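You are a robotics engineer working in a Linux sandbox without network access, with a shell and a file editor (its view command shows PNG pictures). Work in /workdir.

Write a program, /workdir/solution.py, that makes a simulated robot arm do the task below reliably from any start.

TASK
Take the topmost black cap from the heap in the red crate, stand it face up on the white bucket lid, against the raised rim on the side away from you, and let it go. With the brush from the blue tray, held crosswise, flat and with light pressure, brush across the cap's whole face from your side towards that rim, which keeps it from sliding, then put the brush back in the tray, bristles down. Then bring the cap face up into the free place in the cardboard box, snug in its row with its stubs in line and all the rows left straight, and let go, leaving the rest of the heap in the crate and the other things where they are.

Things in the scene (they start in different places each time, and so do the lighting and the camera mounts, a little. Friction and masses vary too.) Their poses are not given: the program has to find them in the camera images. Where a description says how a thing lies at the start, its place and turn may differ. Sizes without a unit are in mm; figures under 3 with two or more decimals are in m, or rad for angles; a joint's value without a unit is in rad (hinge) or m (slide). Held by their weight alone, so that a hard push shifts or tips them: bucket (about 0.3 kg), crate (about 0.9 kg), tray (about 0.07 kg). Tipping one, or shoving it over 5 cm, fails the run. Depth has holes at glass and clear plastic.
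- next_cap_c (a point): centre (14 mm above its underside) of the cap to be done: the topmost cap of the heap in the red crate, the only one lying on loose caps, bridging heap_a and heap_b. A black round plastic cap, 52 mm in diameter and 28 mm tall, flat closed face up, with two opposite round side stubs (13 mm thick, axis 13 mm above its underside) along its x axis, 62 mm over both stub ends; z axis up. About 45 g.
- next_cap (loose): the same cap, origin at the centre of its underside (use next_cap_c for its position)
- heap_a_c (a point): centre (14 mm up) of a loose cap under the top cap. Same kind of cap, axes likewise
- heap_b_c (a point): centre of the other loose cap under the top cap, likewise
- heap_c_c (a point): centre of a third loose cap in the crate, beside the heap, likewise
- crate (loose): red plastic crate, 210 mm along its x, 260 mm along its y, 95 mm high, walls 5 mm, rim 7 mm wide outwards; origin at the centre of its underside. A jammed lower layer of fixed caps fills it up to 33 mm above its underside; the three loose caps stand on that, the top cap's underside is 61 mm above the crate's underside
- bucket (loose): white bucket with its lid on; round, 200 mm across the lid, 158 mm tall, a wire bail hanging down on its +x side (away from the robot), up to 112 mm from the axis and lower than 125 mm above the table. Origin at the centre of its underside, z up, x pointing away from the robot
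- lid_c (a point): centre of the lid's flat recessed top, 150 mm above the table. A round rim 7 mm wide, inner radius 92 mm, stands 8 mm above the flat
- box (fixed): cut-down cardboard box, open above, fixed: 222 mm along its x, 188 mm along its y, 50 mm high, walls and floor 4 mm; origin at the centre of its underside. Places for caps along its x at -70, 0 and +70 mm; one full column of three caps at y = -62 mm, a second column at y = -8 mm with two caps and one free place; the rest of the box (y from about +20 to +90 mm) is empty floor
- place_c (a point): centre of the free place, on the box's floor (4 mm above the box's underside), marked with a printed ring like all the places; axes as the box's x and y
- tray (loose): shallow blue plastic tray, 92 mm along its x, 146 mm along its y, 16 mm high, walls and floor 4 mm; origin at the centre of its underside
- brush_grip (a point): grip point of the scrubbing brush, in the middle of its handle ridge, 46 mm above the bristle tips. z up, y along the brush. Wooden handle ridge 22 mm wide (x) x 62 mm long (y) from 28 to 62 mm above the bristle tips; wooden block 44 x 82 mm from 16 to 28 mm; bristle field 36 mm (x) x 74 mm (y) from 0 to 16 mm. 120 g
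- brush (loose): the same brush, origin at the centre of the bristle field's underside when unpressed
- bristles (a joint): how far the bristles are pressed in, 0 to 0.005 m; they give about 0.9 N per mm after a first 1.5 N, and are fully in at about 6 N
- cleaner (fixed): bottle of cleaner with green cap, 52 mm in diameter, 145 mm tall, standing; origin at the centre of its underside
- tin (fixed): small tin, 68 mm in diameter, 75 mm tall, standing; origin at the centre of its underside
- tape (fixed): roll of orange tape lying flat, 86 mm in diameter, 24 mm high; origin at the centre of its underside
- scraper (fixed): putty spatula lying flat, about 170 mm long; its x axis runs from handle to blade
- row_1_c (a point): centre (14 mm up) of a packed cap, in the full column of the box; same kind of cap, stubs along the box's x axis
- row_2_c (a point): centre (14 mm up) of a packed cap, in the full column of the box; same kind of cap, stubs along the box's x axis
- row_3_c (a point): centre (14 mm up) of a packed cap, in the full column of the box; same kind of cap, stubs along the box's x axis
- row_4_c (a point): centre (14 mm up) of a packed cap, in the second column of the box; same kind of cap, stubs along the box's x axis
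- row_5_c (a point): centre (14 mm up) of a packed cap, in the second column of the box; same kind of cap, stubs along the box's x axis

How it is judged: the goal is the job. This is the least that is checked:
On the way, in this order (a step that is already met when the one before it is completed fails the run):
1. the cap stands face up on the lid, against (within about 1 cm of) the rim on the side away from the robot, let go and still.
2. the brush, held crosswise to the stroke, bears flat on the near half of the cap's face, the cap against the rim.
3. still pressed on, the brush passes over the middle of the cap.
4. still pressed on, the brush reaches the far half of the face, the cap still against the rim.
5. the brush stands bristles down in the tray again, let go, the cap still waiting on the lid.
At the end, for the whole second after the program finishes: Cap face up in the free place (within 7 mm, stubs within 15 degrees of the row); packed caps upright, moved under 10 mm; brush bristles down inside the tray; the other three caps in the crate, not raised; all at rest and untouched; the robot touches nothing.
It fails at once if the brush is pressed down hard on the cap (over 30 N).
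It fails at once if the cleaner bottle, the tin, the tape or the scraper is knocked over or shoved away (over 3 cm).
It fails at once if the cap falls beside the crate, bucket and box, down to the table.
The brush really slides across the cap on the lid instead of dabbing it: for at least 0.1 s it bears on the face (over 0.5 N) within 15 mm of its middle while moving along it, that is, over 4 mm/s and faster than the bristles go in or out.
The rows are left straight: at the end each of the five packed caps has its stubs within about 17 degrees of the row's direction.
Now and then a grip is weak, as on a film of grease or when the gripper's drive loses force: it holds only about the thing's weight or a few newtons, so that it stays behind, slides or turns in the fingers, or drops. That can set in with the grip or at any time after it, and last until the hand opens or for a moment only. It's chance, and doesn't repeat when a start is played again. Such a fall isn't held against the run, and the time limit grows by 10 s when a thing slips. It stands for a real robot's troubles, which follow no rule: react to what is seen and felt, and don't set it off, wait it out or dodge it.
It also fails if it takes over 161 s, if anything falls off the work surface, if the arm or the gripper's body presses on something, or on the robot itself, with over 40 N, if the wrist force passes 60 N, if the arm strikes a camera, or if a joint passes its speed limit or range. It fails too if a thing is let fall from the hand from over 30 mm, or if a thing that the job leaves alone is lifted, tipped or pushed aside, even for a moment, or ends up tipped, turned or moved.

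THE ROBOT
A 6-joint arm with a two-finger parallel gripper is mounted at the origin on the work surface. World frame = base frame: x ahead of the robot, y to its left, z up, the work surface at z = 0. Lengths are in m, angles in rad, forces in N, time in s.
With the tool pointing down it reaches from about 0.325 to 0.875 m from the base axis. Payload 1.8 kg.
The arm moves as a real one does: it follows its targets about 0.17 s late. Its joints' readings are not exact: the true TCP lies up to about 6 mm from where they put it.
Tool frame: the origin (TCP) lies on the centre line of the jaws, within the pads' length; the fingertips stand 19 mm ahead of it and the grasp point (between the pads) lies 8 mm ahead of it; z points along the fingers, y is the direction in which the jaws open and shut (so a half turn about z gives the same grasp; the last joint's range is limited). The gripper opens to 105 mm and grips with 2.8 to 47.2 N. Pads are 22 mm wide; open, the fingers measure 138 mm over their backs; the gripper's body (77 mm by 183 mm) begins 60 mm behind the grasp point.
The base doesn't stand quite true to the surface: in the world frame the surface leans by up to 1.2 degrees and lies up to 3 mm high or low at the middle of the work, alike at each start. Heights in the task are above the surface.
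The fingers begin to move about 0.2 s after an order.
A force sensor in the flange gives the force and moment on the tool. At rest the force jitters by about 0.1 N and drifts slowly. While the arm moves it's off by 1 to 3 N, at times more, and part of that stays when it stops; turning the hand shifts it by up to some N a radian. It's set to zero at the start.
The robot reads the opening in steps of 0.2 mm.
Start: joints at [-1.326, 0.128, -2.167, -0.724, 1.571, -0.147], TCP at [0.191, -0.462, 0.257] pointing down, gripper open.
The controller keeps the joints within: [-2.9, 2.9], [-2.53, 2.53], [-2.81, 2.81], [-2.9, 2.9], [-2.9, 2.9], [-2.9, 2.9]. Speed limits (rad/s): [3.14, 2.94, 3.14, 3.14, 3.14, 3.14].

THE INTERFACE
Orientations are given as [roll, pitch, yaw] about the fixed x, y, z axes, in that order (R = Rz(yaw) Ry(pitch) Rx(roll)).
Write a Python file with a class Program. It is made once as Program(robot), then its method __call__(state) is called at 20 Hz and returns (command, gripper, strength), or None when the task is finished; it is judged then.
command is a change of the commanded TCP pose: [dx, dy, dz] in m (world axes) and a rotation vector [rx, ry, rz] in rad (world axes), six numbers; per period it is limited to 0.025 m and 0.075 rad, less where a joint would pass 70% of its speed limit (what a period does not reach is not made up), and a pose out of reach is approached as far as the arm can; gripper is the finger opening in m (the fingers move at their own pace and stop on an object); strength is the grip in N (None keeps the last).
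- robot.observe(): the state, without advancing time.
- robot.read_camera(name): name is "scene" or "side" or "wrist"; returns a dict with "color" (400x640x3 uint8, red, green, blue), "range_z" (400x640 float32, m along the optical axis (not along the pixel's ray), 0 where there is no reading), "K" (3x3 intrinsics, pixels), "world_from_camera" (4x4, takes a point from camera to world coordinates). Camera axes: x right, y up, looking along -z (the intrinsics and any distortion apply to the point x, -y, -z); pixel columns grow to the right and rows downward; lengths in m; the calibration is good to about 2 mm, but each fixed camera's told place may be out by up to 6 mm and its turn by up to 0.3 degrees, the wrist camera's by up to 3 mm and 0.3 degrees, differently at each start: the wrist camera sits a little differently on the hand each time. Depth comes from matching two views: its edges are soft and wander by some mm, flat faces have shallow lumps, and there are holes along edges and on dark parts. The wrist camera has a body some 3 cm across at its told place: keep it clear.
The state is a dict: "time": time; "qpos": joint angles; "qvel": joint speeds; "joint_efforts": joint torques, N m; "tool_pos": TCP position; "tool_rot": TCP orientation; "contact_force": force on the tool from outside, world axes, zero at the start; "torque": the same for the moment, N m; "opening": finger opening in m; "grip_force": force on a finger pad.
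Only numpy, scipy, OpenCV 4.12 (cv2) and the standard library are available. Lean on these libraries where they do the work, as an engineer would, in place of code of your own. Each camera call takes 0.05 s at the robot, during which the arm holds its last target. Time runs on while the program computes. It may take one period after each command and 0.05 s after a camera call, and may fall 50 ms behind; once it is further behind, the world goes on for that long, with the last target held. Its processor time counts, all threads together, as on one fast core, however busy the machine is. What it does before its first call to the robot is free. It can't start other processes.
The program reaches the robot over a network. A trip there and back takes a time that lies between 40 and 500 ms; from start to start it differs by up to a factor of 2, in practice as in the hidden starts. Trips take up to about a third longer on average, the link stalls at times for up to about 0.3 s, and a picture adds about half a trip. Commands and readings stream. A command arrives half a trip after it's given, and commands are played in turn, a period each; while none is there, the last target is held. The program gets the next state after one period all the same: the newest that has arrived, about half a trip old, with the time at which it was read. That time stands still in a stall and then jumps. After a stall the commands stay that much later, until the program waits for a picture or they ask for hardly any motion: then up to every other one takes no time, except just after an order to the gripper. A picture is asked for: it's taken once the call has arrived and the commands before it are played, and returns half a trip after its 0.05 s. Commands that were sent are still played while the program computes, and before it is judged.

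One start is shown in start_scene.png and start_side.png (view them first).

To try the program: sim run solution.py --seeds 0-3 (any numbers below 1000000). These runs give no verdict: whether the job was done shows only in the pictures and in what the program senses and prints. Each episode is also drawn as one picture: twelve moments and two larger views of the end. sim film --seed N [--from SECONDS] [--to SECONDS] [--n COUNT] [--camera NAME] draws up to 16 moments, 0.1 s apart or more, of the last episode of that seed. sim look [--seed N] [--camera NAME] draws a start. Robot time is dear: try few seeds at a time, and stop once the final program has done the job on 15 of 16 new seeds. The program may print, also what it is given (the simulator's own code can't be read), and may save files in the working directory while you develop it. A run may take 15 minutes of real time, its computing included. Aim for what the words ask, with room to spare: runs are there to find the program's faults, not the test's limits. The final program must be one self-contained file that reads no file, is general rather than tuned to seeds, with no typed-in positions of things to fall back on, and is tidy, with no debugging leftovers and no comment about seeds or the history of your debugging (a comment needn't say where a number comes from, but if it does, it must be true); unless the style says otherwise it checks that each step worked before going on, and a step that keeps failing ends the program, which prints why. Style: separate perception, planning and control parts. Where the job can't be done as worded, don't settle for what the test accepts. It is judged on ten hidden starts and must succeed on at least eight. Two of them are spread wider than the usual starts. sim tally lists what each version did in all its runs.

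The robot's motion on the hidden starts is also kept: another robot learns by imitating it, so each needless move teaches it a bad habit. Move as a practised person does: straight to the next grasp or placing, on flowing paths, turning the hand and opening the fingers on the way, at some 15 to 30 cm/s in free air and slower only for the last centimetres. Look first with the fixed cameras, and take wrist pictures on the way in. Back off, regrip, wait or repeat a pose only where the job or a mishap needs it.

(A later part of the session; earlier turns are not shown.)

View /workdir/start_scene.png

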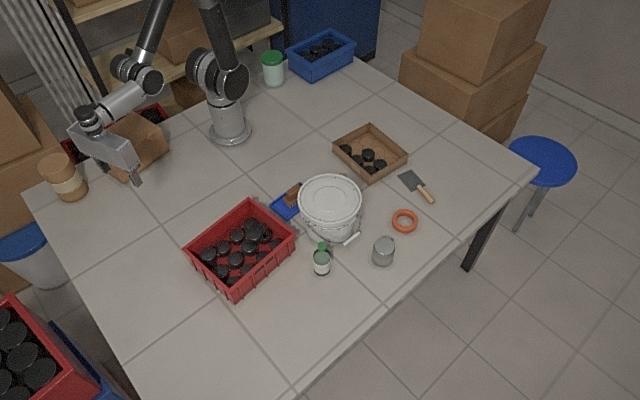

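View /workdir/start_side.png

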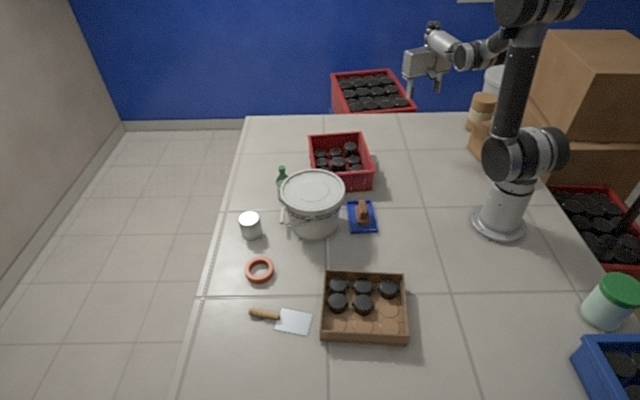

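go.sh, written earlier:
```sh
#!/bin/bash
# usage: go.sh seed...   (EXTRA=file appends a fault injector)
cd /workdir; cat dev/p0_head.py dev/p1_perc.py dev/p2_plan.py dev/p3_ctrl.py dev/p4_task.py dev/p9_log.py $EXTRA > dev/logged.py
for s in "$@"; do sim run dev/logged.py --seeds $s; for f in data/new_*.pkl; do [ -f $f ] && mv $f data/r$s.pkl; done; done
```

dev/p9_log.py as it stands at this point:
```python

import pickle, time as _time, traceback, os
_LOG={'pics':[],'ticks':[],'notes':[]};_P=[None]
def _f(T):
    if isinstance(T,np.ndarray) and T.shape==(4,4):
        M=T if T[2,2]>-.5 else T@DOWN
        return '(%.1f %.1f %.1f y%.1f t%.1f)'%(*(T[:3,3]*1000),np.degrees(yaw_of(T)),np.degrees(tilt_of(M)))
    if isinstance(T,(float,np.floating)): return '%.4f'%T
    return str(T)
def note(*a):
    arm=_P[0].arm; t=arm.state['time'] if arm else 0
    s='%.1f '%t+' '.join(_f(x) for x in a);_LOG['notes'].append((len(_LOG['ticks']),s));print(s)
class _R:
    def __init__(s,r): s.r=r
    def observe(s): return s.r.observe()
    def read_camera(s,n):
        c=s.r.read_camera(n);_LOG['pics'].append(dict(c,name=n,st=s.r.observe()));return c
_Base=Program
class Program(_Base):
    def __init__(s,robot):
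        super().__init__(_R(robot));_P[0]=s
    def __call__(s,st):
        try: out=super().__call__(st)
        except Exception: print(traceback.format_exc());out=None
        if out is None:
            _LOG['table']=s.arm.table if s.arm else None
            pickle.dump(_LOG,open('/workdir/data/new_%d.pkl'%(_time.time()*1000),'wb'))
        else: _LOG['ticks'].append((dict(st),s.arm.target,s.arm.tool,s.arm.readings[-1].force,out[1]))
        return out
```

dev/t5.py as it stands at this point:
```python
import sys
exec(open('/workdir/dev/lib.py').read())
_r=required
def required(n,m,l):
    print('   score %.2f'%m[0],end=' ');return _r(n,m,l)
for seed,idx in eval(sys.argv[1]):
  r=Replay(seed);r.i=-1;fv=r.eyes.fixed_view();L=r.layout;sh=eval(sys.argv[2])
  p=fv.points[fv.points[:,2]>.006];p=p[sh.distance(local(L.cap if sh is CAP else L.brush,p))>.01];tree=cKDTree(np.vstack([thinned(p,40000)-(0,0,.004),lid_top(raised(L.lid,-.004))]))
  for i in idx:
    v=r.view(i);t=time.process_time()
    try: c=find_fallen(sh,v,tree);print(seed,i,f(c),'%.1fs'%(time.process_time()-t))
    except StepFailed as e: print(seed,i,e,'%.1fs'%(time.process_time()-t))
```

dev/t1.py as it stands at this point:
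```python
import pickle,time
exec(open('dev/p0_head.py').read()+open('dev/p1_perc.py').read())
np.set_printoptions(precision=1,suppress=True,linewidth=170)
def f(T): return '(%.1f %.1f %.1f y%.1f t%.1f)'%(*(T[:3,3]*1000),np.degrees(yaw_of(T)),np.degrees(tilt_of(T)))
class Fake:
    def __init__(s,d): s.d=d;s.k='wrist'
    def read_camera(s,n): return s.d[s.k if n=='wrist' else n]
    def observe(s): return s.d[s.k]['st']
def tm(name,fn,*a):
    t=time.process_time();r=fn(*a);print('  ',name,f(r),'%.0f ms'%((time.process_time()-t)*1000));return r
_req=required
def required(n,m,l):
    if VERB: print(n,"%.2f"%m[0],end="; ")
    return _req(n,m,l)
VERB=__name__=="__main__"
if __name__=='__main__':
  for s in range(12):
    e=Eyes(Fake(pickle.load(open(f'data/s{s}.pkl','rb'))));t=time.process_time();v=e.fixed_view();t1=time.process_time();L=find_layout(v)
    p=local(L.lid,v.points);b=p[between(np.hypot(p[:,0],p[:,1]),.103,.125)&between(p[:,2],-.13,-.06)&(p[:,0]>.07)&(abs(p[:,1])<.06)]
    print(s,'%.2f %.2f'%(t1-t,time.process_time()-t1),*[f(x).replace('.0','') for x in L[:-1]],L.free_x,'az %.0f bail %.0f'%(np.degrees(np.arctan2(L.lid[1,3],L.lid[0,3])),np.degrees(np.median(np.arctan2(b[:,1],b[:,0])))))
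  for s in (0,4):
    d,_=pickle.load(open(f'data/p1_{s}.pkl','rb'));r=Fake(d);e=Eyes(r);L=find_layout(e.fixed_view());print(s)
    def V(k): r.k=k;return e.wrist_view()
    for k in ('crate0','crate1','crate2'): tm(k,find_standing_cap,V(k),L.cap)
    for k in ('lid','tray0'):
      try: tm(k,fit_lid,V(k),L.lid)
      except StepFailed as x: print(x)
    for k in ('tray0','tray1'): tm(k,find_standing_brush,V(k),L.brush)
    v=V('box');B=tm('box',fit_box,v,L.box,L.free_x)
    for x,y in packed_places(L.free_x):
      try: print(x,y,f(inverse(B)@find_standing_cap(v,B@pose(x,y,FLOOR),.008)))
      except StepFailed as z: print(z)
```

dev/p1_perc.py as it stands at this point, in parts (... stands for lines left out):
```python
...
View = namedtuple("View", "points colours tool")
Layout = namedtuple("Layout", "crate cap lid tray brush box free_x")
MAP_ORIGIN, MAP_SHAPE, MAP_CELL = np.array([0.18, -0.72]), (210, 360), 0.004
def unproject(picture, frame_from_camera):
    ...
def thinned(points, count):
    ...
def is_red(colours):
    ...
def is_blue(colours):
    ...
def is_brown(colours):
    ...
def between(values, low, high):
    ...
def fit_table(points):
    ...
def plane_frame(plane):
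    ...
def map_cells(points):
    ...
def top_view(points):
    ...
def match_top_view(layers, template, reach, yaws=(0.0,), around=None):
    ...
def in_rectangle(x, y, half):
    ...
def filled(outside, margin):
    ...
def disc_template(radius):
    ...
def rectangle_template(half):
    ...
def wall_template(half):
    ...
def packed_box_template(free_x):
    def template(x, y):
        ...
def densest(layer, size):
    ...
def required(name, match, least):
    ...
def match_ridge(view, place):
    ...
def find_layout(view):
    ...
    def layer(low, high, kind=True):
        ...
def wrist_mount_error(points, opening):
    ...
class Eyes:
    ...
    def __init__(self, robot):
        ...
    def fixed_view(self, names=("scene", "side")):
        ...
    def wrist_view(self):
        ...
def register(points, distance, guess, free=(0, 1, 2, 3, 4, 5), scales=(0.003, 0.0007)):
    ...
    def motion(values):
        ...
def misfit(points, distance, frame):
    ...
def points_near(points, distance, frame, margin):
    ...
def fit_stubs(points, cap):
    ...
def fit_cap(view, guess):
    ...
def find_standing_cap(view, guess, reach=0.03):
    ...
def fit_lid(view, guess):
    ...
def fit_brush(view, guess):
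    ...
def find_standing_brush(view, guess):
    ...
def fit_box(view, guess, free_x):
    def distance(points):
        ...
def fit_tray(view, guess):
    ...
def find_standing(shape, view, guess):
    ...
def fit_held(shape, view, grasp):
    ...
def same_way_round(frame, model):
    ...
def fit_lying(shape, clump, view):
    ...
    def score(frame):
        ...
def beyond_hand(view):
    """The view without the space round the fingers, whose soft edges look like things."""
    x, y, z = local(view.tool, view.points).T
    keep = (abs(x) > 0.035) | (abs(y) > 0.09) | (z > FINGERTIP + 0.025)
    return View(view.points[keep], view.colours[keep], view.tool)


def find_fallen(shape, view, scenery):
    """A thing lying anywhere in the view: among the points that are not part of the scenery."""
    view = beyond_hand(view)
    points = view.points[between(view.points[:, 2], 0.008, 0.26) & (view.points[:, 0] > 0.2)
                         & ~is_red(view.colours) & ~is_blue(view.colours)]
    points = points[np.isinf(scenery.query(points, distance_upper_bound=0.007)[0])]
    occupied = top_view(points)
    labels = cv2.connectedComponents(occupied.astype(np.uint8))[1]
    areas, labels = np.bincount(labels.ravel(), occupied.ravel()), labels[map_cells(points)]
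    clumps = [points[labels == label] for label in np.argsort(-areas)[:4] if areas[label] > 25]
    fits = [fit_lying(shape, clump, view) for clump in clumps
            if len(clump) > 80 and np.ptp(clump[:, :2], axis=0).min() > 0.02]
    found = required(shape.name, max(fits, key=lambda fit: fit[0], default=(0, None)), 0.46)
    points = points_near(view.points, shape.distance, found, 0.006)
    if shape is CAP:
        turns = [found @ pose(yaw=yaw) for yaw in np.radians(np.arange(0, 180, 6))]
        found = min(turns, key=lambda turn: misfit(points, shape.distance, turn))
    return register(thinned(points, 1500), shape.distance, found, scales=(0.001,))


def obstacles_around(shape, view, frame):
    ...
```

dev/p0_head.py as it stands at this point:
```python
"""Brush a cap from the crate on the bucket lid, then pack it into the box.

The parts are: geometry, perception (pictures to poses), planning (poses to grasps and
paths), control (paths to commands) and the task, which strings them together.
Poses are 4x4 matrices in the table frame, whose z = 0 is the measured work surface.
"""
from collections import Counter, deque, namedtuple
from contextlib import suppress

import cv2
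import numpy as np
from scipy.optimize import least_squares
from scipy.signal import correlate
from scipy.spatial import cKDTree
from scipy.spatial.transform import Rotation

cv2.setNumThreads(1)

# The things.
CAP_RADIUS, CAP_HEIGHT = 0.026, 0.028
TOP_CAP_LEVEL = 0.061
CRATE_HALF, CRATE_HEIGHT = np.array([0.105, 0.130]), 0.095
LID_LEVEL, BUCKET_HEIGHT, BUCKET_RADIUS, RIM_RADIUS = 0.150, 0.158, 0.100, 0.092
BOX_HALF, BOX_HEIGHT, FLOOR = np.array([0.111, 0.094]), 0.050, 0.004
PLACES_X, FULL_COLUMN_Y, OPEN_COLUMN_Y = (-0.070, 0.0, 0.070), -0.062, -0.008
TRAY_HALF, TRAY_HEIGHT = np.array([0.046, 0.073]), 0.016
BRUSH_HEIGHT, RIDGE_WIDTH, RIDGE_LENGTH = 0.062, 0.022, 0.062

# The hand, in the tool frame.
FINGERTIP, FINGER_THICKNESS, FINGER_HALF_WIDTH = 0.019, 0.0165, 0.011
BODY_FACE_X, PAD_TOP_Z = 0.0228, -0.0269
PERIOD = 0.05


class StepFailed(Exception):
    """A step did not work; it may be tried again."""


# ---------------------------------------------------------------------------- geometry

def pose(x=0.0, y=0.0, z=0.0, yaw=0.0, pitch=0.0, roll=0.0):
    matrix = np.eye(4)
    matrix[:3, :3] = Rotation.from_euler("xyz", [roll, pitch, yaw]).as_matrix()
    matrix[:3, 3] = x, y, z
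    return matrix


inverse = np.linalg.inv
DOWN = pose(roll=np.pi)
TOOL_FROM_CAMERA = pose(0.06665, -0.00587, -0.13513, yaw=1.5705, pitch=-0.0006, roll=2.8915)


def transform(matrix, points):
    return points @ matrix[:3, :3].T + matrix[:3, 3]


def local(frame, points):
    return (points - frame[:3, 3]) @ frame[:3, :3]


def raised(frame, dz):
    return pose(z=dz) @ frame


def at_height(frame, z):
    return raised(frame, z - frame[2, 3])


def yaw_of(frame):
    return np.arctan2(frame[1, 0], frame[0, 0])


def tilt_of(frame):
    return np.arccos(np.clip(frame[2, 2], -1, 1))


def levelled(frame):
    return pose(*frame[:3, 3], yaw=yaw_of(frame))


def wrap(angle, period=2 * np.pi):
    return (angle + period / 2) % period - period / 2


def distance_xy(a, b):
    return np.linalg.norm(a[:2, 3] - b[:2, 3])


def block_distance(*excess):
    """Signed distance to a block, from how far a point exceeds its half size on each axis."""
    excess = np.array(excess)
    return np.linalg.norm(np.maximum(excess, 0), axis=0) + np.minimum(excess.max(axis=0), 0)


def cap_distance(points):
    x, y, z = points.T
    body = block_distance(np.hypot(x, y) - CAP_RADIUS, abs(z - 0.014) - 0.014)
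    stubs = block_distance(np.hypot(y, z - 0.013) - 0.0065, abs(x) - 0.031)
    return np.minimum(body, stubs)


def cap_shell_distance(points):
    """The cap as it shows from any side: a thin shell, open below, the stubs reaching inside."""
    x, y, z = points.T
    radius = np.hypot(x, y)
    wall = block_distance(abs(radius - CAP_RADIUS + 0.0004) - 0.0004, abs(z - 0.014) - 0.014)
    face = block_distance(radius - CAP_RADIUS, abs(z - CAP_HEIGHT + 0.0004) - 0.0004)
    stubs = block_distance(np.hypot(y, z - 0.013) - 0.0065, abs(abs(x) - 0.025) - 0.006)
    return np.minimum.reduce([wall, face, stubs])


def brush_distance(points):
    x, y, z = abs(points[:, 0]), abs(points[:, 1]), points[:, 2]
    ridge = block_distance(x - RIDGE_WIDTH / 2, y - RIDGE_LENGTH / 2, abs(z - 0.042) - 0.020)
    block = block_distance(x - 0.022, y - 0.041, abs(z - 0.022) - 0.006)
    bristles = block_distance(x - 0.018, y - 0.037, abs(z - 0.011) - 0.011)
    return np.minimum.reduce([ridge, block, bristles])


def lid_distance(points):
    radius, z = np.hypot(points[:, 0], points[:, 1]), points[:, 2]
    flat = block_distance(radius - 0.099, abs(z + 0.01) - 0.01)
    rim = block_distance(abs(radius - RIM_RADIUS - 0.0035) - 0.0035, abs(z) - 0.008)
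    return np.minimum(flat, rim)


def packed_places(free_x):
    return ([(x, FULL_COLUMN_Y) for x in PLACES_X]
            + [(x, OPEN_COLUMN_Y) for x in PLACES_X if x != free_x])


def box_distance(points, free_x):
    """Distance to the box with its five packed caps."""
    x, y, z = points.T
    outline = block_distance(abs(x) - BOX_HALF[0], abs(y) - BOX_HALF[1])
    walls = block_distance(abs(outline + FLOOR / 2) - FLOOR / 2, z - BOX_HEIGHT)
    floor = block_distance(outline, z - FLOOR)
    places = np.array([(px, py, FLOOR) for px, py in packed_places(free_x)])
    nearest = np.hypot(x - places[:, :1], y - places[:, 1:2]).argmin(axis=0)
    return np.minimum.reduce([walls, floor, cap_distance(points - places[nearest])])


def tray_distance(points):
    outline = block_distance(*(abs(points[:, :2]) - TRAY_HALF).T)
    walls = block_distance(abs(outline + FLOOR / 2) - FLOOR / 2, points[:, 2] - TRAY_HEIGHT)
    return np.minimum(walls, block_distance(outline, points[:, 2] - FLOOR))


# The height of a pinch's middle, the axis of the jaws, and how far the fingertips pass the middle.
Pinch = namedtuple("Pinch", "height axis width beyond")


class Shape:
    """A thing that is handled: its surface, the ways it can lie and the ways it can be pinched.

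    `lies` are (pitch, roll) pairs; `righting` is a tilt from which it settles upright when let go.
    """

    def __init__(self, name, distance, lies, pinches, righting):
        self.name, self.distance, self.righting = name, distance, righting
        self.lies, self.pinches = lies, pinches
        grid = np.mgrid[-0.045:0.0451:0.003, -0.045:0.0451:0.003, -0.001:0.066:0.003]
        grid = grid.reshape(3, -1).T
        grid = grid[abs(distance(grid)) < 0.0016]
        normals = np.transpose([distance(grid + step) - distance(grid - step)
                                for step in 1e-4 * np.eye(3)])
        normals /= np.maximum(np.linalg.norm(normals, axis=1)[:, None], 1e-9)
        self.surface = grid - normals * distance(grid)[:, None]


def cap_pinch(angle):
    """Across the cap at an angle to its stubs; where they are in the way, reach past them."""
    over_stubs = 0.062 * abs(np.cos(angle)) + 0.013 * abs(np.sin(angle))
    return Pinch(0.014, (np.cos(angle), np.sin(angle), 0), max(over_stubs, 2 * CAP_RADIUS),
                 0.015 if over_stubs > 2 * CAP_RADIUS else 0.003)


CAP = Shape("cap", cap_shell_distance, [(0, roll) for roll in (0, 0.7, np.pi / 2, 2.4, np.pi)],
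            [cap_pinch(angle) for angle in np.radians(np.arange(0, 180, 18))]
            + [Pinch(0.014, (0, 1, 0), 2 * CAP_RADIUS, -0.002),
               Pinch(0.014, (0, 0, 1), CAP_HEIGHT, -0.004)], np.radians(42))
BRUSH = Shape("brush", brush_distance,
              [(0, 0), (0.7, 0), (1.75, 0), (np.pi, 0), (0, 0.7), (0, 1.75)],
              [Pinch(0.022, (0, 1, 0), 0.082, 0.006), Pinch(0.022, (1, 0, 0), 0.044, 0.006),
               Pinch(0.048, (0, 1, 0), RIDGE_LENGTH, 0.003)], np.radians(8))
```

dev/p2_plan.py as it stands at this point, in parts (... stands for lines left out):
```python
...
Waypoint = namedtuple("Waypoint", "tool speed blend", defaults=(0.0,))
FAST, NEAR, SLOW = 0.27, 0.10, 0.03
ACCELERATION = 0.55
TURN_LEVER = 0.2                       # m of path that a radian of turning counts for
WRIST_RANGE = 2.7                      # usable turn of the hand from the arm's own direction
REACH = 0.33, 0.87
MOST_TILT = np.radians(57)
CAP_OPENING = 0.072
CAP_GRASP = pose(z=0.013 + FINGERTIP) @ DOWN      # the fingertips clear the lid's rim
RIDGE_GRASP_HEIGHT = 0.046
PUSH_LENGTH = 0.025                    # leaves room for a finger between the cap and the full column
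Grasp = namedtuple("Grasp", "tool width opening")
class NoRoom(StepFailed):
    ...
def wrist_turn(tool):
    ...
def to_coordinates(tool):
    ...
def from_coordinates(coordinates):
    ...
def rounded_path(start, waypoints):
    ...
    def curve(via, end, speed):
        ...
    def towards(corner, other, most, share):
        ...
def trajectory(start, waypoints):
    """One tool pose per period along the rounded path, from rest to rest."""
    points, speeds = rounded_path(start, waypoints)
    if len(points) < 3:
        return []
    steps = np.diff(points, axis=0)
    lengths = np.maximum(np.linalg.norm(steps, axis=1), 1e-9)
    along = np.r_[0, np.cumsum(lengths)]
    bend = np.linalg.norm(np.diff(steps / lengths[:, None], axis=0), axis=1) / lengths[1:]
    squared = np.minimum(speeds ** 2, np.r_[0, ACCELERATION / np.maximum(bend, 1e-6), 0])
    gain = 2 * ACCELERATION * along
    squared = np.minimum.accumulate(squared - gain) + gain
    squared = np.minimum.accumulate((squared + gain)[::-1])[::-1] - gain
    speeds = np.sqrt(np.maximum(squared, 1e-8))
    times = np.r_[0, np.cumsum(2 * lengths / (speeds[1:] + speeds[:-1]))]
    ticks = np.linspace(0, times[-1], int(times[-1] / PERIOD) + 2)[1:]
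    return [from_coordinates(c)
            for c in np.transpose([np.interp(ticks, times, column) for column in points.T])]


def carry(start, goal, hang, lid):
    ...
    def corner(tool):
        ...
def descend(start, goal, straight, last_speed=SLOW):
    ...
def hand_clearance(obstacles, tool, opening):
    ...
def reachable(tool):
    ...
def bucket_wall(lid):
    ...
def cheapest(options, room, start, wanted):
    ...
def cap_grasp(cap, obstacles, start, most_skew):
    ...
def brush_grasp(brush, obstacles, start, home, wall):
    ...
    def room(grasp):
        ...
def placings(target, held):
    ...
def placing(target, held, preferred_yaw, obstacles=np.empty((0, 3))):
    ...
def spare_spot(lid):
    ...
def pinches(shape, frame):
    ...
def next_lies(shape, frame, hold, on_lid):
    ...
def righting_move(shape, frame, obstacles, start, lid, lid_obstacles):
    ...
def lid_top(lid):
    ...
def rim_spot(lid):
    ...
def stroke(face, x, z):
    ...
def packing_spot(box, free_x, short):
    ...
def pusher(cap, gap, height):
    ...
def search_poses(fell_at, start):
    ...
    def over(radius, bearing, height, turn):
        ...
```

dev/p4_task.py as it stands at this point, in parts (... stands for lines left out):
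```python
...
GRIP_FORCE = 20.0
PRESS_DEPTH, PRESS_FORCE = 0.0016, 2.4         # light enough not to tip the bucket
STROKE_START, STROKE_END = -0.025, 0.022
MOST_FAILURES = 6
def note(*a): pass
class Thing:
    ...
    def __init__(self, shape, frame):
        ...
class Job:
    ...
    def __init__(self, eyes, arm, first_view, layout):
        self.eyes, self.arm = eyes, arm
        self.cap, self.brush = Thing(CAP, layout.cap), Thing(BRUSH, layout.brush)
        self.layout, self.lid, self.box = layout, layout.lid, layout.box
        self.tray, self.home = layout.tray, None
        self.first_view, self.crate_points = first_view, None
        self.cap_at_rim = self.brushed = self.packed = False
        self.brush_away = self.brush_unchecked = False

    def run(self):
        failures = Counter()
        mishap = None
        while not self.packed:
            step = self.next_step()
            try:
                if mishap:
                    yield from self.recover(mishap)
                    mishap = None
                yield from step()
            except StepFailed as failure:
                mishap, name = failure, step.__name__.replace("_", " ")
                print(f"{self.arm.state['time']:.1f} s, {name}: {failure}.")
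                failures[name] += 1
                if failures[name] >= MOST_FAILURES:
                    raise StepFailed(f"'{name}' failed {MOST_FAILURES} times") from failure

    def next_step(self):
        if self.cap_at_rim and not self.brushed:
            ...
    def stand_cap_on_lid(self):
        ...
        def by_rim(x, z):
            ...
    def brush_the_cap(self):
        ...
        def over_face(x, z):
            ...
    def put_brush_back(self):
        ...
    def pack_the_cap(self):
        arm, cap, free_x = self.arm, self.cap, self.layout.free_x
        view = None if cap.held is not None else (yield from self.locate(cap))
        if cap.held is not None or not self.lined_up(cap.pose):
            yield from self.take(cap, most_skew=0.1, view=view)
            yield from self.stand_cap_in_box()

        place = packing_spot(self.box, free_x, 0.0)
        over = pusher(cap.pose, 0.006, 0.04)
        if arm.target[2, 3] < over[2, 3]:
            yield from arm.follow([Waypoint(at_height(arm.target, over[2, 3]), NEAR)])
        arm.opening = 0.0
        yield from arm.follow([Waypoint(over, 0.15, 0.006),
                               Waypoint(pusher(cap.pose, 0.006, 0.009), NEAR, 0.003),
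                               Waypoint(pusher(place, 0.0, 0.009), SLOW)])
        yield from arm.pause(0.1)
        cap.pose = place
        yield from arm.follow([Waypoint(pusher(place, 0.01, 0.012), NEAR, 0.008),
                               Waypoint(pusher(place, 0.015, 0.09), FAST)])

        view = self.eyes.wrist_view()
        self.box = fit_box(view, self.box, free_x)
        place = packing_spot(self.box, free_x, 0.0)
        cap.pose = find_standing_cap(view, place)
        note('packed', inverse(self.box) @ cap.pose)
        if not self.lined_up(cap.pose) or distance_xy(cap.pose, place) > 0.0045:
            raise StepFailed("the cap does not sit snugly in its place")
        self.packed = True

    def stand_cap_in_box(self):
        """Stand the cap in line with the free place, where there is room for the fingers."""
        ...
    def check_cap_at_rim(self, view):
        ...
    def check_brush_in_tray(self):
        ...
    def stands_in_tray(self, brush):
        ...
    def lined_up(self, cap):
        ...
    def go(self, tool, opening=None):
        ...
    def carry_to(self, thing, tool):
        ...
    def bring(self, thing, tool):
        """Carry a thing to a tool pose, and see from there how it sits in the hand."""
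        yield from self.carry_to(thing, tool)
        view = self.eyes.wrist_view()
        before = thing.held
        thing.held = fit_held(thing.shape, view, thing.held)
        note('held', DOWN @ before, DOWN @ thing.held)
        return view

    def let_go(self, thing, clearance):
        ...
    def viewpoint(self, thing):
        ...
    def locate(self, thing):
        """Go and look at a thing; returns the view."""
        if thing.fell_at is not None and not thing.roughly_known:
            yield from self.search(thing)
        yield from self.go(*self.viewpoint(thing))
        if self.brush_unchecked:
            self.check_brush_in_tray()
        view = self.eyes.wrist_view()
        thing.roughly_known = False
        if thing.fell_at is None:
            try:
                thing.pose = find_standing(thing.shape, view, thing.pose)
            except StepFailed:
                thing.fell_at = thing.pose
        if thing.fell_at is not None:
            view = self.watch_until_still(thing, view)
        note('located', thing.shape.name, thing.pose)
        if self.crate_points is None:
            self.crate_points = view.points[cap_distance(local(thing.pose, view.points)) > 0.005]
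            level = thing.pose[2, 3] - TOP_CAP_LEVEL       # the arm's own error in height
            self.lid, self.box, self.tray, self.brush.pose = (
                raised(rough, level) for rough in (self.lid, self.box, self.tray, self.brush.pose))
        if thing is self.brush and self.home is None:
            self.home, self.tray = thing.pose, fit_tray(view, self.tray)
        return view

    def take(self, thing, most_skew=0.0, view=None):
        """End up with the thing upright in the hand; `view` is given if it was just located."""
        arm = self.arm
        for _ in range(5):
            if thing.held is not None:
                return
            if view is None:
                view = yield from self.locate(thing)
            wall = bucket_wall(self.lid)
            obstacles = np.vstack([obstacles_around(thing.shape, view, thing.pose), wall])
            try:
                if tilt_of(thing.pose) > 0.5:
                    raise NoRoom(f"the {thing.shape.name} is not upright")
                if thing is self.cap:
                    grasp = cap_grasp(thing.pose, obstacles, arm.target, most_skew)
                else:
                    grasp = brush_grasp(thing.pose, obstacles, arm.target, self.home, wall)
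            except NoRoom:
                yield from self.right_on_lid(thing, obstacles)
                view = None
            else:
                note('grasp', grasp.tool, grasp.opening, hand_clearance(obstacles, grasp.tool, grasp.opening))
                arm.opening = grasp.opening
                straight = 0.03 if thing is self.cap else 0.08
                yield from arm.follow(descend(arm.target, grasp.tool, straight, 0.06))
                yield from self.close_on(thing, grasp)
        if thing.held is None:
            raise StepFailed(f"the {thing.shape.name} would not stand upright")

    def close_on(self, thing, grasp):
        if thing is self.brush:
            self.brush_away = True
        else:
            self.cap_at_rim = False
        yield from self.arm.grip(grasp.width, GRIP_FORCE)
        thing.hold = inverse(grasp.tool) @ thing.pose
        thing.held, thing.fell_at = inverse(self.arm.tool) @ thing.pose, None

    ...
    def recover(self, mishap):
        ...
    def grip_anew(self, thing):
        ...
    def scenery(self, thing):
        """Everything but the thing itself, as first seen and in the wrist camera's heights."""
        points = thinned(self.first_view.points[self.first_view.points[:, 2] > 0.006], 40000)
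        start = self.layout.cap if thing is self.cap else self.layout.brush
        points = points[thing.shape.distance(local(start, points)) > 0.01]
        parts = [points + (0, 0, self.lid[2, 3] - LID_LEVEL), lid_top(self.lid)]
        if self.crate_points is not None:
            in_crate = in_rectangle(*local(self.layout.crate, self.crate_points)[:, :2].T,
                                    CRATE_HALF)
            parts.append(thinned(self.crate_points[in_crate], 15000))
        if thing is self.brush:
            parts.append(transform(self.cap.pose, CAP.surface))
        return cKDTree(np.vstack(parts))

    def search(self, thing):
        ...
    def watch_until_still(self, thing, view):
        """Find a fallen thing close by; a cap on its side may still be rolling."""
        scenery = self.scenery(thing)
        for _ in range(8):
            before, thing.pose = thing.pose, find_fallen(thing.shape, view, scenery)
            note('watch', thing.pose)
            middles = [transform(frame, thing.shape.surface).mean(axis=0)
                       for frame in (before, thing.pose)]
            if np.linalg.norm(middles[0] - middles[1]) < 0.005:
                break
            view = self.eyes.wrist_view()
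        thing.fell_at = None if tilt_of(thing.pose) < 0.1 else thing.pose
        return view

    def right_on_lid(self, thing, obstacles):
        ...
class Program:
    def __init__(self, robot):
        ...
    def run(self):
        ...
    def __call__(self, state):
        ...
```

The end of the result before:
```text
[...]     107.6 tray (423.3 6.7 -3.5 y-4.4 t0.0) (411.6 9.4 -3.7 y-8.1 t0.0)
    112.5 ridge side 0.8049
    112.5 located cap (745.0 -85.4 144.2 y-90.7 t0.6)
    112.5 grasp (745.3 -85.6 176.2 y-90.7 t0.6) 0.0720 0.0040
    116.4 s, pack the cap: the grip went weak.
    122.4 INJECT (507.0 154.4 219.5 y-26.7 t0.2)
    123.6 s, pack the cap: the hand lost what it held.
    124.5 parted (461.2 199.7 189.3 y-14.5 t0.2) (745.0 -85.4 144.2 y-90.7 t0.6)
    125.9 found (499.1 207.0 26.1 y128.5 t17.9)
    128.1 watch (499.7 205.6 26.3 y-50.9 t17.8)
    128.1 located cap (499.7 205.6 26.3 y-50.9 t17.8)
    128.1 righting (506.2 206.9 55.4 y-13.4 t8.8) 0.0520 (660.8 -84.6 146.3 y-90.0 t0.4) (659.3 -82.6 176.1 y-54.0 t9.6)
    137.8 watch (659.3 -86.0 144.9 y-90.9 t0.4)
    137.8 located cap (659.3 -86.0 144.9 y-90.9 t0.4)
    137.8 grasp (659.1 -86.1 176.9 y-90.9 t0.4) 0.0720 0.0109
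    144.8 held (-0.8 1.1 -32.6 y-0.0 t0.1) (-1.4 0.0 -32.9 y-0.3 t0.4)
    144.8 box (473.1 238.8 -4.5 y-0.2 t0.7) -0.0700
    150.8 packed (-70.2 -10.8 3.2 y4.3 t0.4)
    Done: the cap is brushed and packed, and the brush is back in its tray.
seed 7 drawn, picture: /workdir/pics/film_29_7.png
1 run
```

```bash
cd /workdir; rm -f data/r7.pkl data/p1_*.bak; python3 - <<'E'
s=open('dev/p9_log.py').read()
s=s.replace("_LOG['pics'].append(dict(c,name=n,st=s.r.observe()));return c","\n        if len(_LOG['pics'])<30: _LOG['pics'].append(dict(c,name=n,st=s.r.observe()))\n        return c").replace("read_camera(n);\n","read_camera(n)\n")
open('dev/p9_log.py','w').write(s)
E
(cat dev/inj_drop.py; cat <<'E'
INJ=[lambda a,t,j: j.cap.held is not None and t[2,3]>.19]
def _srch(self,thing):
    for h,y in ((.27,-1.8),(.2,-1.),(.17,-.3)):
        yield from self.go(pose(*thing.fell_at[:2,3]*.5+self.layout.crate[:2,3]*.5,h,y)@DOWN,.1); self.eyes.wrist_view()
    raise KeyError
Job.search=_srch
E
) > dev/i1.py; EXTRA=dev/i1.py dev/go.sh 7 | grep -v '^      '; cp data/r7.pkl data/r907.pkl;  python3 -c "
exec(open('dev/lib.py').read());sheet(907)"
```

View /workdir/pics/a.png

```text
seed 7: ran (18.53 s, 0.38 s of it while the program computed)
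  peaks (forces smoothed over 0.04 s; joint_speed as a share of its limit): {'wrist_N': 10.28, 'joint_speed': 0.42}
  printed:
    3.4 located cap (460.2 -197.3 56.4 y46.0 t0.5)
    3.4 grasp (460.4 -197.5 88.4 y-134.0 t0.5) 0.0720 0.0130
    7.9 INJECT (471.6 -192.4 194.9 y-132.0 t0.4)
    9.1 s, stand cap on lid: the hand lost what it held.
    10.1 parted (512.8 -173.1 187.8 y55.4 t0.3) (460.2 -197.3 56.4 y46.0 t0.5)
    Traceback (most recent call last):
    KeyError
seed 7 drawn, picture: /workdir/pics/film_30_7.png
1 run
```

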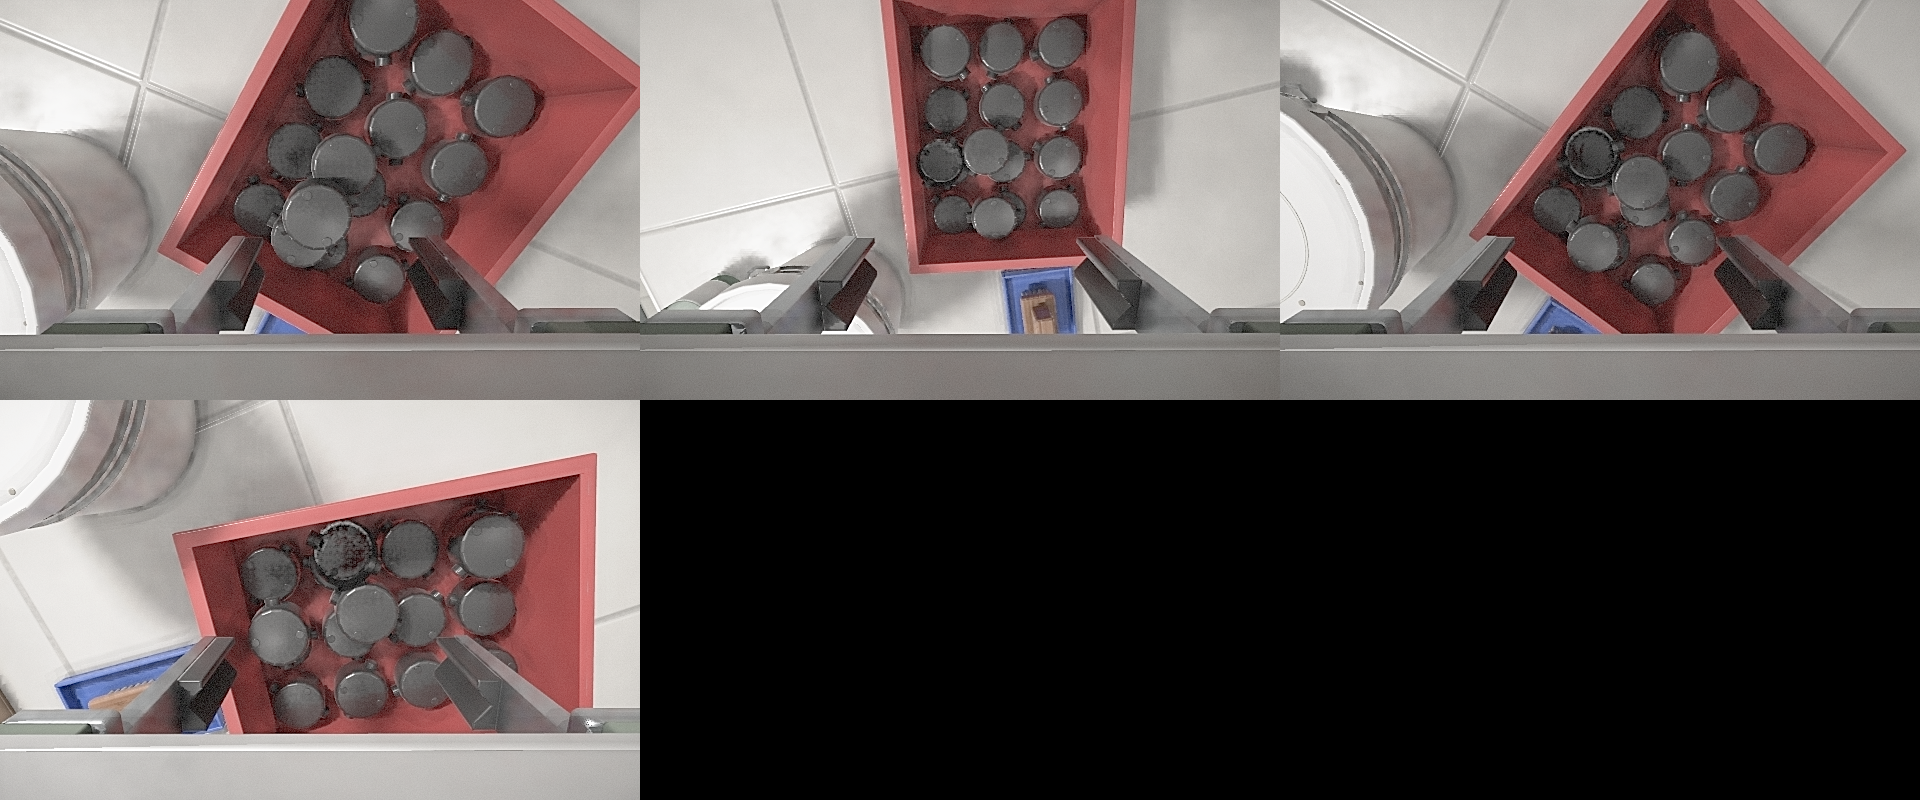

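```bash
cd /workdir; cat > dev/t7.py <<'E'
import sys
exec(open('/workdir/dev/lib.py').read()+open('/workdir/dev/p3_ctrl.py').read()+open('/workdir/dev/p4_task.py').read())
_fl=fit_lying
def fit_lying(sh,cl,v):
    r=_fl(sh,cl,v);k=cKDTree(v.points).query(thinned(cl,200))[1]
    if r[0]>.2: print('     %.2f'%r[0],f(r[1]),len(cl),'bright %.2f'%(np.median(v.colours[k])/np.percentile(v.colours,75)))
    return r
for seed,idx in eval(sys.argv[1]):
  r=Replay(seed);r.i=-1;fv=r.eyes.fixed_view();j=Job(r.eyes,None,fv,r.layout);v=r.view(2);c=find_standing_cap(v,r.layout.cap);j.cap.pose=c
  if hasattr(j,'note_crate'): j.note_crate(v)
  else:
    j.crate_points=v.points[cap_distance(local(c,v.points))>.005];j.lid=raised(j.lid,c[2,3]-.061)
  sc=j.scenery(j.cap)
  for i in idx:
    v=r.view(i)
    try: print(seed,i,f(find_fallen(CAP,v,sc)))
    except StepFailed as e: print(seed,i,e)
E
python3 dev/t7.py "[(907,[3,4,5]),(911,[3]),(903,[3,4,9,11,12,14,15,16,20,24,26,28,29])]"
```

```text
     0.29 (468.3 -188.3 31.8 y-129.1 t90.7) 876 bright 0.41
     0.49 (501.2 -232.9 54.6 y41.8 t171.2) 279 bright 0.21
907 3 (504.1 -234.8 57.3 y46.5 t179.5)
     0.21 (463.0 -194.5 28.4 y150.1 t1.4) 1603 bright 0.39
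907 4 the cap is not to be seen
     0.26 (469.9 -189.7 31.8 y-124.8 t91.2) 1589 bright 0.40
     0.57 (502.7 -235.1 56.6 y46.0 t176.6) 610 bright 0.19
907 5 (502.3 -236.2 57.3 y44.9 t179.6)
     0.94 (627.4 -53.1 21.9 y163.2 t87.9) 1717 bright 0.38
     0.41 (747.8 -41.8 51.2 y-177.9 t104.0) 840 bright 0.93
     0.25 (423.7 38.6 27.2 y75.3 t78.2) 129 bright 0.30
911 3 (627.6 -52.7 21.6 y162.8 t87.7)
903 3 the cap is not to be seen
     0.87 (520.6 -252.2 56.4 y71.8 t0.6) 3655 bright 0.39
903 4 (519.5 -251.1 56.4 y69.1 t0.8)
     0.64 (630.2 22.2 173.9 y28.8 t178.9) 1701 bright 0.31
903 9 (630.1 22.9 174.7 y29.9 t178.9)
903 11 the cap is not to be seen
     0.35 (631.1 22.1 143.4 y-136.7 t2.8) 810 bright 0.36
     0.28 (504.1 -217.0 32.2 y39.1 t94.9) 206 bright 0.31
903 12 the cap is not to be seen
     0.25 (514.0 -250.9 26.1 y152.0 t0.9) 1516 bright 0.25
     0.58 (630.7 23.0 173.7 y-150.7 t178.1) 1295 bright 0.28
903 14 (631.7 22.2 174.5 y-152.3 t179.7)
     0.34 (740.9 -177.4 37.7 y-155.1 t91.4) 854 bright 0.88
903 15 the cap is not to be seen
     0.36 (630.5 22.3 143.9 y-136.3 t3.4) 812 bright 0.36
     0.29 (507.3 -215.0 30.8 y24.6 t89.9) 228 bright 0.30
903 16 the cap is not to be seen
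     0.38 (630.4 22.2 144.0 y-141.2 t3.7) 839 bright 0.36
     0.22 (519.4 -247.2 24.4 y-167.7 t70.9) 223 bright 0.30
903 20 the cap is not to be seen
     0.31 (514.2 -254.8 28.5 y66.9 t1.1) 1254 bright 0.42
     0.32 (604.1 -5.5 36.4 y-52.8 t95.1) 2231 bright 0.56
903 24 the cap is not to be seen
     0.33 (747.4 -173.5 33.1 y-19.2 t5.2) 813 bright 0.66
903 26 the cap is not to be seen
     0.35 (748.3 -174.7 39.9 y-170.3 t91.8) 864 bright 0.88
903 28 the cap is not to be seen
     0.39 (631.0 21.7 143.1 y-139.4 t3.3) 862 bright 0.36
     0.31 (508.4 -214.3 30.8 y24.2 t89.7) 229 bright 0.30
903 29 the cap is not to be seen
```

```bash
cd /workdir; python3 - <<'E'
import sys;sys.argv=['',"[(907,[])]"]
exec(open('dev/t7.py').read())
rows=[]
for i in (3,4,5):
    v=beyond_hand(r.view(i));ims=[]
    nov=np.isinf(sc.query(v.points,distance_upper_bound=.007)[0])&(v.points[:,2]>.008)
    for k in (v.points[:,2]>-1,nov,nov&~is_red(v.colours)):
        p=v.points[k];p=p[np.argsort(p[:,2])];im=np.zeros((200,260,3),np.uint8);a=((.56-p[:,0])*1000).astype(int);b=((-.11-p[:,1])*1000).astype(int);m=(a>=0)&(a<200)&(b>=0)&(b<260)
        im[a[m],b[m]]=cv2.applyColorMap(np.clip(p[m,2]/.09*255,0,255).astype(np.uint8)[:,None],cv2.COLORMAP_TURBO)[:,0];ims.append(im)
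    rows.append(np.hstack(ims))
cv2.imwrite('pics/a.png',cv2.resize(np.vstack(rows),None,fx=2.2,fy=2.2,interpolation=cv2.INTER_NEAREST))
E
```

View /workdir/pics/a.png

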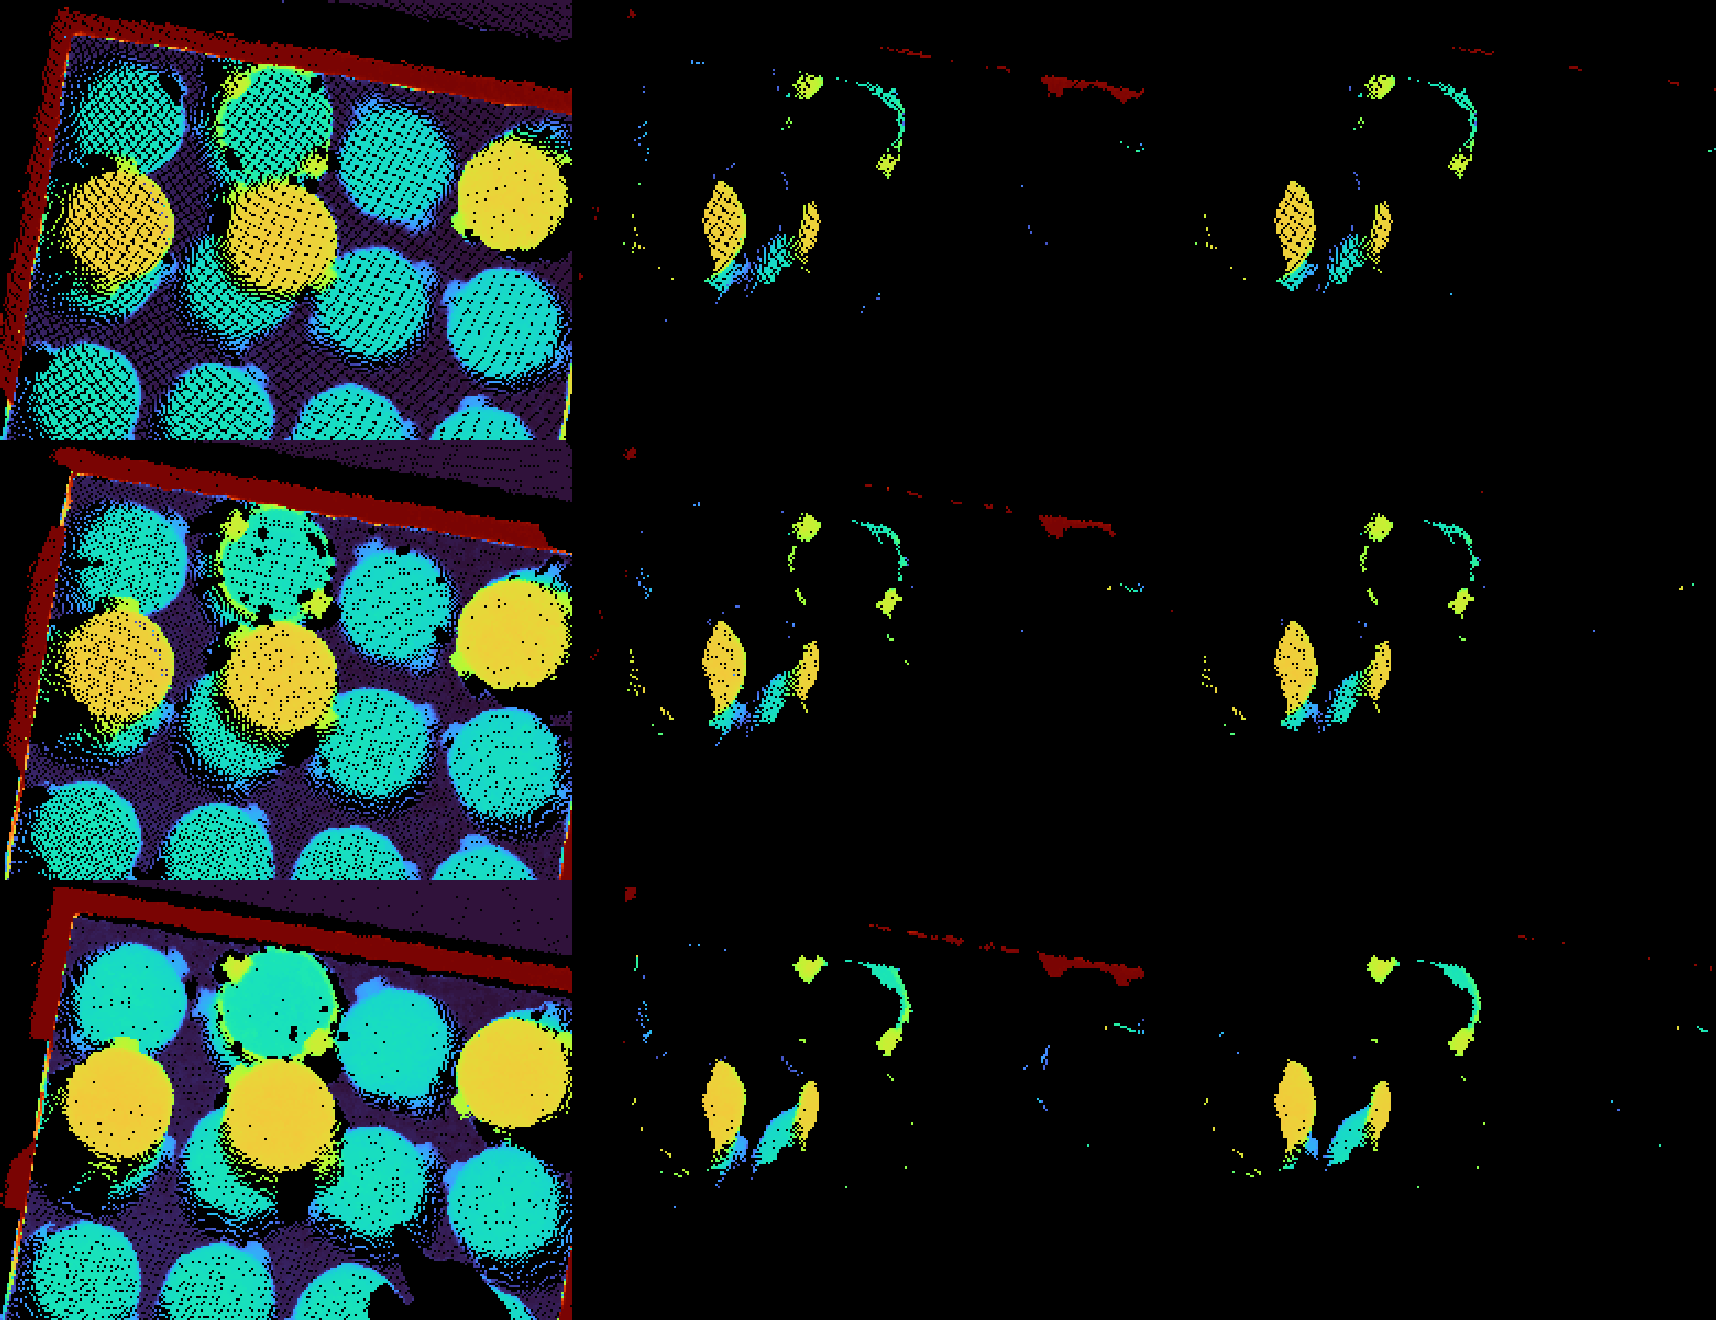

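```bash
cd /workdir; python3 - <<'E'
s=open('dev/p1_perc.py').read()
s=s.replace("cv2.connectedComponents(occupied.astype(np.uint8))[1]","cv2.connectedComponents(cv2.dilate(occupied, np.ones((4, 4))).astype(np.uint8))[1]")
s=s.replace('''def find_fallen(shape, view, scenery):
    """A thing lying anywhere in the view: among the points that are not part of the scenery."""''','''def find_fallen(shape, view, scenery, expected=None):
    """A thing lying anywhere in the view: among the points that are not part of the scenery.

    A fit that agrees with the `expected` pose needs less evidence.
    """''')
s=s.replace('''    found = required(shape.name''','''    if expected is not None:
        fits = [(score + 0.15 * (shape.shift(expected, fit) < 0.012), fit) for score, fit in fits]
    found = required(shape.name''')
s=s.replace('''def fit_lying(''','''def heap_points(view, crate, cap):
    """The crate's contents without the top cap, and the space under it that it hides."""
    inside = in_rectangle(*local(crate, view.points)[:, :2].T, CRATE_HALF)
    seen = view.points[inside & (cap_distance(local(cap, view.points)) > 0.005)]
    under = np.mgrid[-0.04:0.041:0.005, -0.04:0.041:0.005, -0.054:-0.003:0.005].reshape(3, -1).T
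    return np.vstack([thinned(seen, 15000), transform(cap, under)])


def fit_lying(''')
s+='''def rows_are_straight(view, box, free_x):
    """Whether those packed caps that are in plain view have kept their places and turns."""
    for x, y in packed_places(free_x):
        place = box @ pose(x, y, FLOOR)
        camera = local(view.tool @ TOOL_FROM_CAMERA, transform(place, CAP.surface))
        if between(camera[:, 1] / -camera[:, 2], -0.3, 0.55).all():
            with suppress(StepFailed):
                offset = inverse(place) @ find_standing_cap(view, place, 0.012)
                if np.hypot(*offset[:2, 3]) > 0.012 or abs(wrap(yaw_of(offset), np.pi)) > 0.3:
                    return False
    return True


'''
open('dev/p1_perc.py','w').write(s)
s=open('dev/p0_head.py').read()
s=s.replace('''distance(grid)[:, None]
''','''distance(grid)[:, None]

    def shift(self, before, after):
        """How far its middle moves from one pose to another."""
        middle = (self.surface.min(axis=0) + self.surface.max(axis=0)) / 2
        return np.linalg.norm(transform(after, middle) - transform(before, middle))
''')
open('dev/p0_head.py','w').write(s)
s=open('dev/p2_plan.py').read()
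s=s.replace('''    squared = np.minimum(speeds ** 2''','''    speeds = np.minimum(speeds, FAST / (1 + np.hypot(*points[:, 4:].T) / TURN_LEVER))
    squared = np.minimum(speeds ** 2''')
open('dev/p2_plan.py','w').write(s)
s=open('dev/p4_task.py').read()
a=s.index("        if self.crate_points is None:\n            self.crate_points = view");b=s.index("        if thing is self.brush and self.home is None")
s=s[:a]+'''        if self.heap is None:
            self.note_crate(view)
'''+s[b:]
s=s.replace('''    def take(self''','''    def note_crate(self, view):
        """Keep what the first wrist picture tells: the heap, and the arm's own error in height."""
        self.heap = heap_points(view, self.layout.crate, self.cap.pose)
        error = self.cap.pose[2, 3] - TOP_CAP_LEVEL
        self.lid, self.box, self.tray, self.brush.pose = (
            raised(rough, error) for rough in (self.lid, self.box, self.tray, self.brush.pose))

    def take(self''')
a=s.index("        if self.crate_points is not None:");b=s.index("        if thing is self.brush:\n            parts")
s=s[:a]+'''        if self.heap is not None:
            parts.append(self.heap)
'''+s[b:]
s=s.replace("self.first_view, self.crate_points","self.first_view, self.heap")
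a=s.index("            before, thing.pose = thing.pose, find_fallen");b=s.index("                break\n            view = self.eyes")
s=s[:a]+'''            before, thing.pose = thing.pose, find_fallen(thing.shape, view, scenery, thing.pose)
            note('watch', thing.pose)
            if thing.shape.shift(before, thing.pose) < 0.006:
'''+s[b:]
s=s.replace('''        self.packed = True

''','''        self.packed = True
        self.rows_straight = rows_are_straight(view, self.box, free_x)

''').replace('''times") from failure
''','''times") from failure
        if not self.rows_straight:
            raise StepFailed("the cap is in its place, but the rows are no longer straight")
''').replace("self.brushed = self.packed = False","self.brushed = self.packed = self.rows_straight = False")
open('dev/p4_task.py','w').write(s)
E
python3 dev/t7.py "[(907,[3,4,5]),(911,[3,4]),(903,[3,4,7,8,9,11,12,14,15,16,20,24,26,28,29])]"; python3 dev/t5.py "[(912,range(10,14))]" BRUSH | sed 's/.*score \(....\) 9/\1 9/'
```

```text
907 3 the cap is not to be seen
     0.55 (504.6 -233.8 56.8 y46.1 t178.9) 330 bright 0.23
907 4 (503.4 -235.4 57.2 y46.5 t178.9)
     0.57 (502.7 -235.1 56.6 y46.0 t176.6) 610 bright 0.19
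907 5 (502.3 -236.2 57.3 y44.9 t179.6)
     0.94 (627.4 -53.1 21.9 y163.2 t87.9) 1717 bright 0.38
     0.41 (747.8 -41.8 51.2 y-177.9 t104.0) 840 bright 0.93
911 3 (627.6 -52.7 21.6 y162.8 t87.7)
     0.88 (627.1 -52.8 22.1 y161.3 t88.0) 1195 bright 0.36
     0.38 (743.0 -28.2 98.6 y169.9 t176.5) 574 bright 0.90
     0.25 (423.0 30.7 22.8 y-150.6 t76.9) 115 bright 0.28
911 4 (627.7 -52.2 21.5 y162.5 t86.9)
903 3 the cap is not to be seen
     0.88 (520.2 -252.2 56.5 y71.6 t1.2) 3613 bright 0.39
903 4 (519.2 -251.0 56.4 y68.4 t0.7)
     0.97 (630.6 37.9 172.0 y159.3 t89.5) 2796 bright 0.30
903 7 (631.4 39.8 172.4 y161.2 t91.6)
     0.97 (631.0 37.7 172.0 y158.9 t90.1) 2826 bright 0.30
903 8 (631.3 39.5 172.3 y161.2 t91.4)
     0.64 (630.2 22.2 173.9 y28.8 t178.9) 1701 bright 0.31
903 9 (630.1 22.9 174.7 y29.9 t178.9)
     0.32 (747.6 -174.6 38.3 y-169.9 t91.3) 845 bright 0.90
903 11 the cap is not to be seen
     0.35 (631.1 22.1 143.4 y-136.7 t2.8) 810 bright 0.36
903 12 the cap is not to be seen
     0.58 (630.7 23.0 173.7 y-150.7 t178.1) 1295 bright 0.28
903 14 (631.7 22.2 174.5 y-152.3 t179.7)
     0.34 (740.9 -177.4 37.7 y-155.1 t91.4) 854 bright 0.88
903 15 the cap is not to be seen
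     0.36 (630.5 22.3 143.9 y-136.3 t3.4) 812 bright 0.36
903 16 the cap is not to be seen
     0.38 (630.4 22.2 144.0 y-141.2 t3.7) 839 bright 0.36
903 20 the cap is not to be seen
     0.32 (604.1 -5.5 36.4 y-52.8 t95.1) 2231 bright 0.56
903 24 the cap is not to be seen
     0.30 (751.4 -172.9 40.1 y-43.1 t88.9) 819 bright 0.66
903 26 the cap is not to be seen
     0.35 (748.3 -174.7 39.9 y-170.3 t91.8) 864 bright 0.88
903 28 the cap is not to be seen
     0.39 (631.0 21.7 143.1 y-139.4 t3.3) 862 bright 0.36
903 29 the cap is not to be seen
0.94 912 10 (505.1 61.3 -3.0 y169.5 t0.7) 2.3s
0.93 912 11 (506.4 59.2 -3.0 y169.3 t0.4) 2.6s
0.95 912 12 (506.1 58.7 -3.1 y-11.4 t0.4) 2.0s
0.94 912 13 (506.5 59.7 -3.1 y-11.3 t0.8) 2.1s
```

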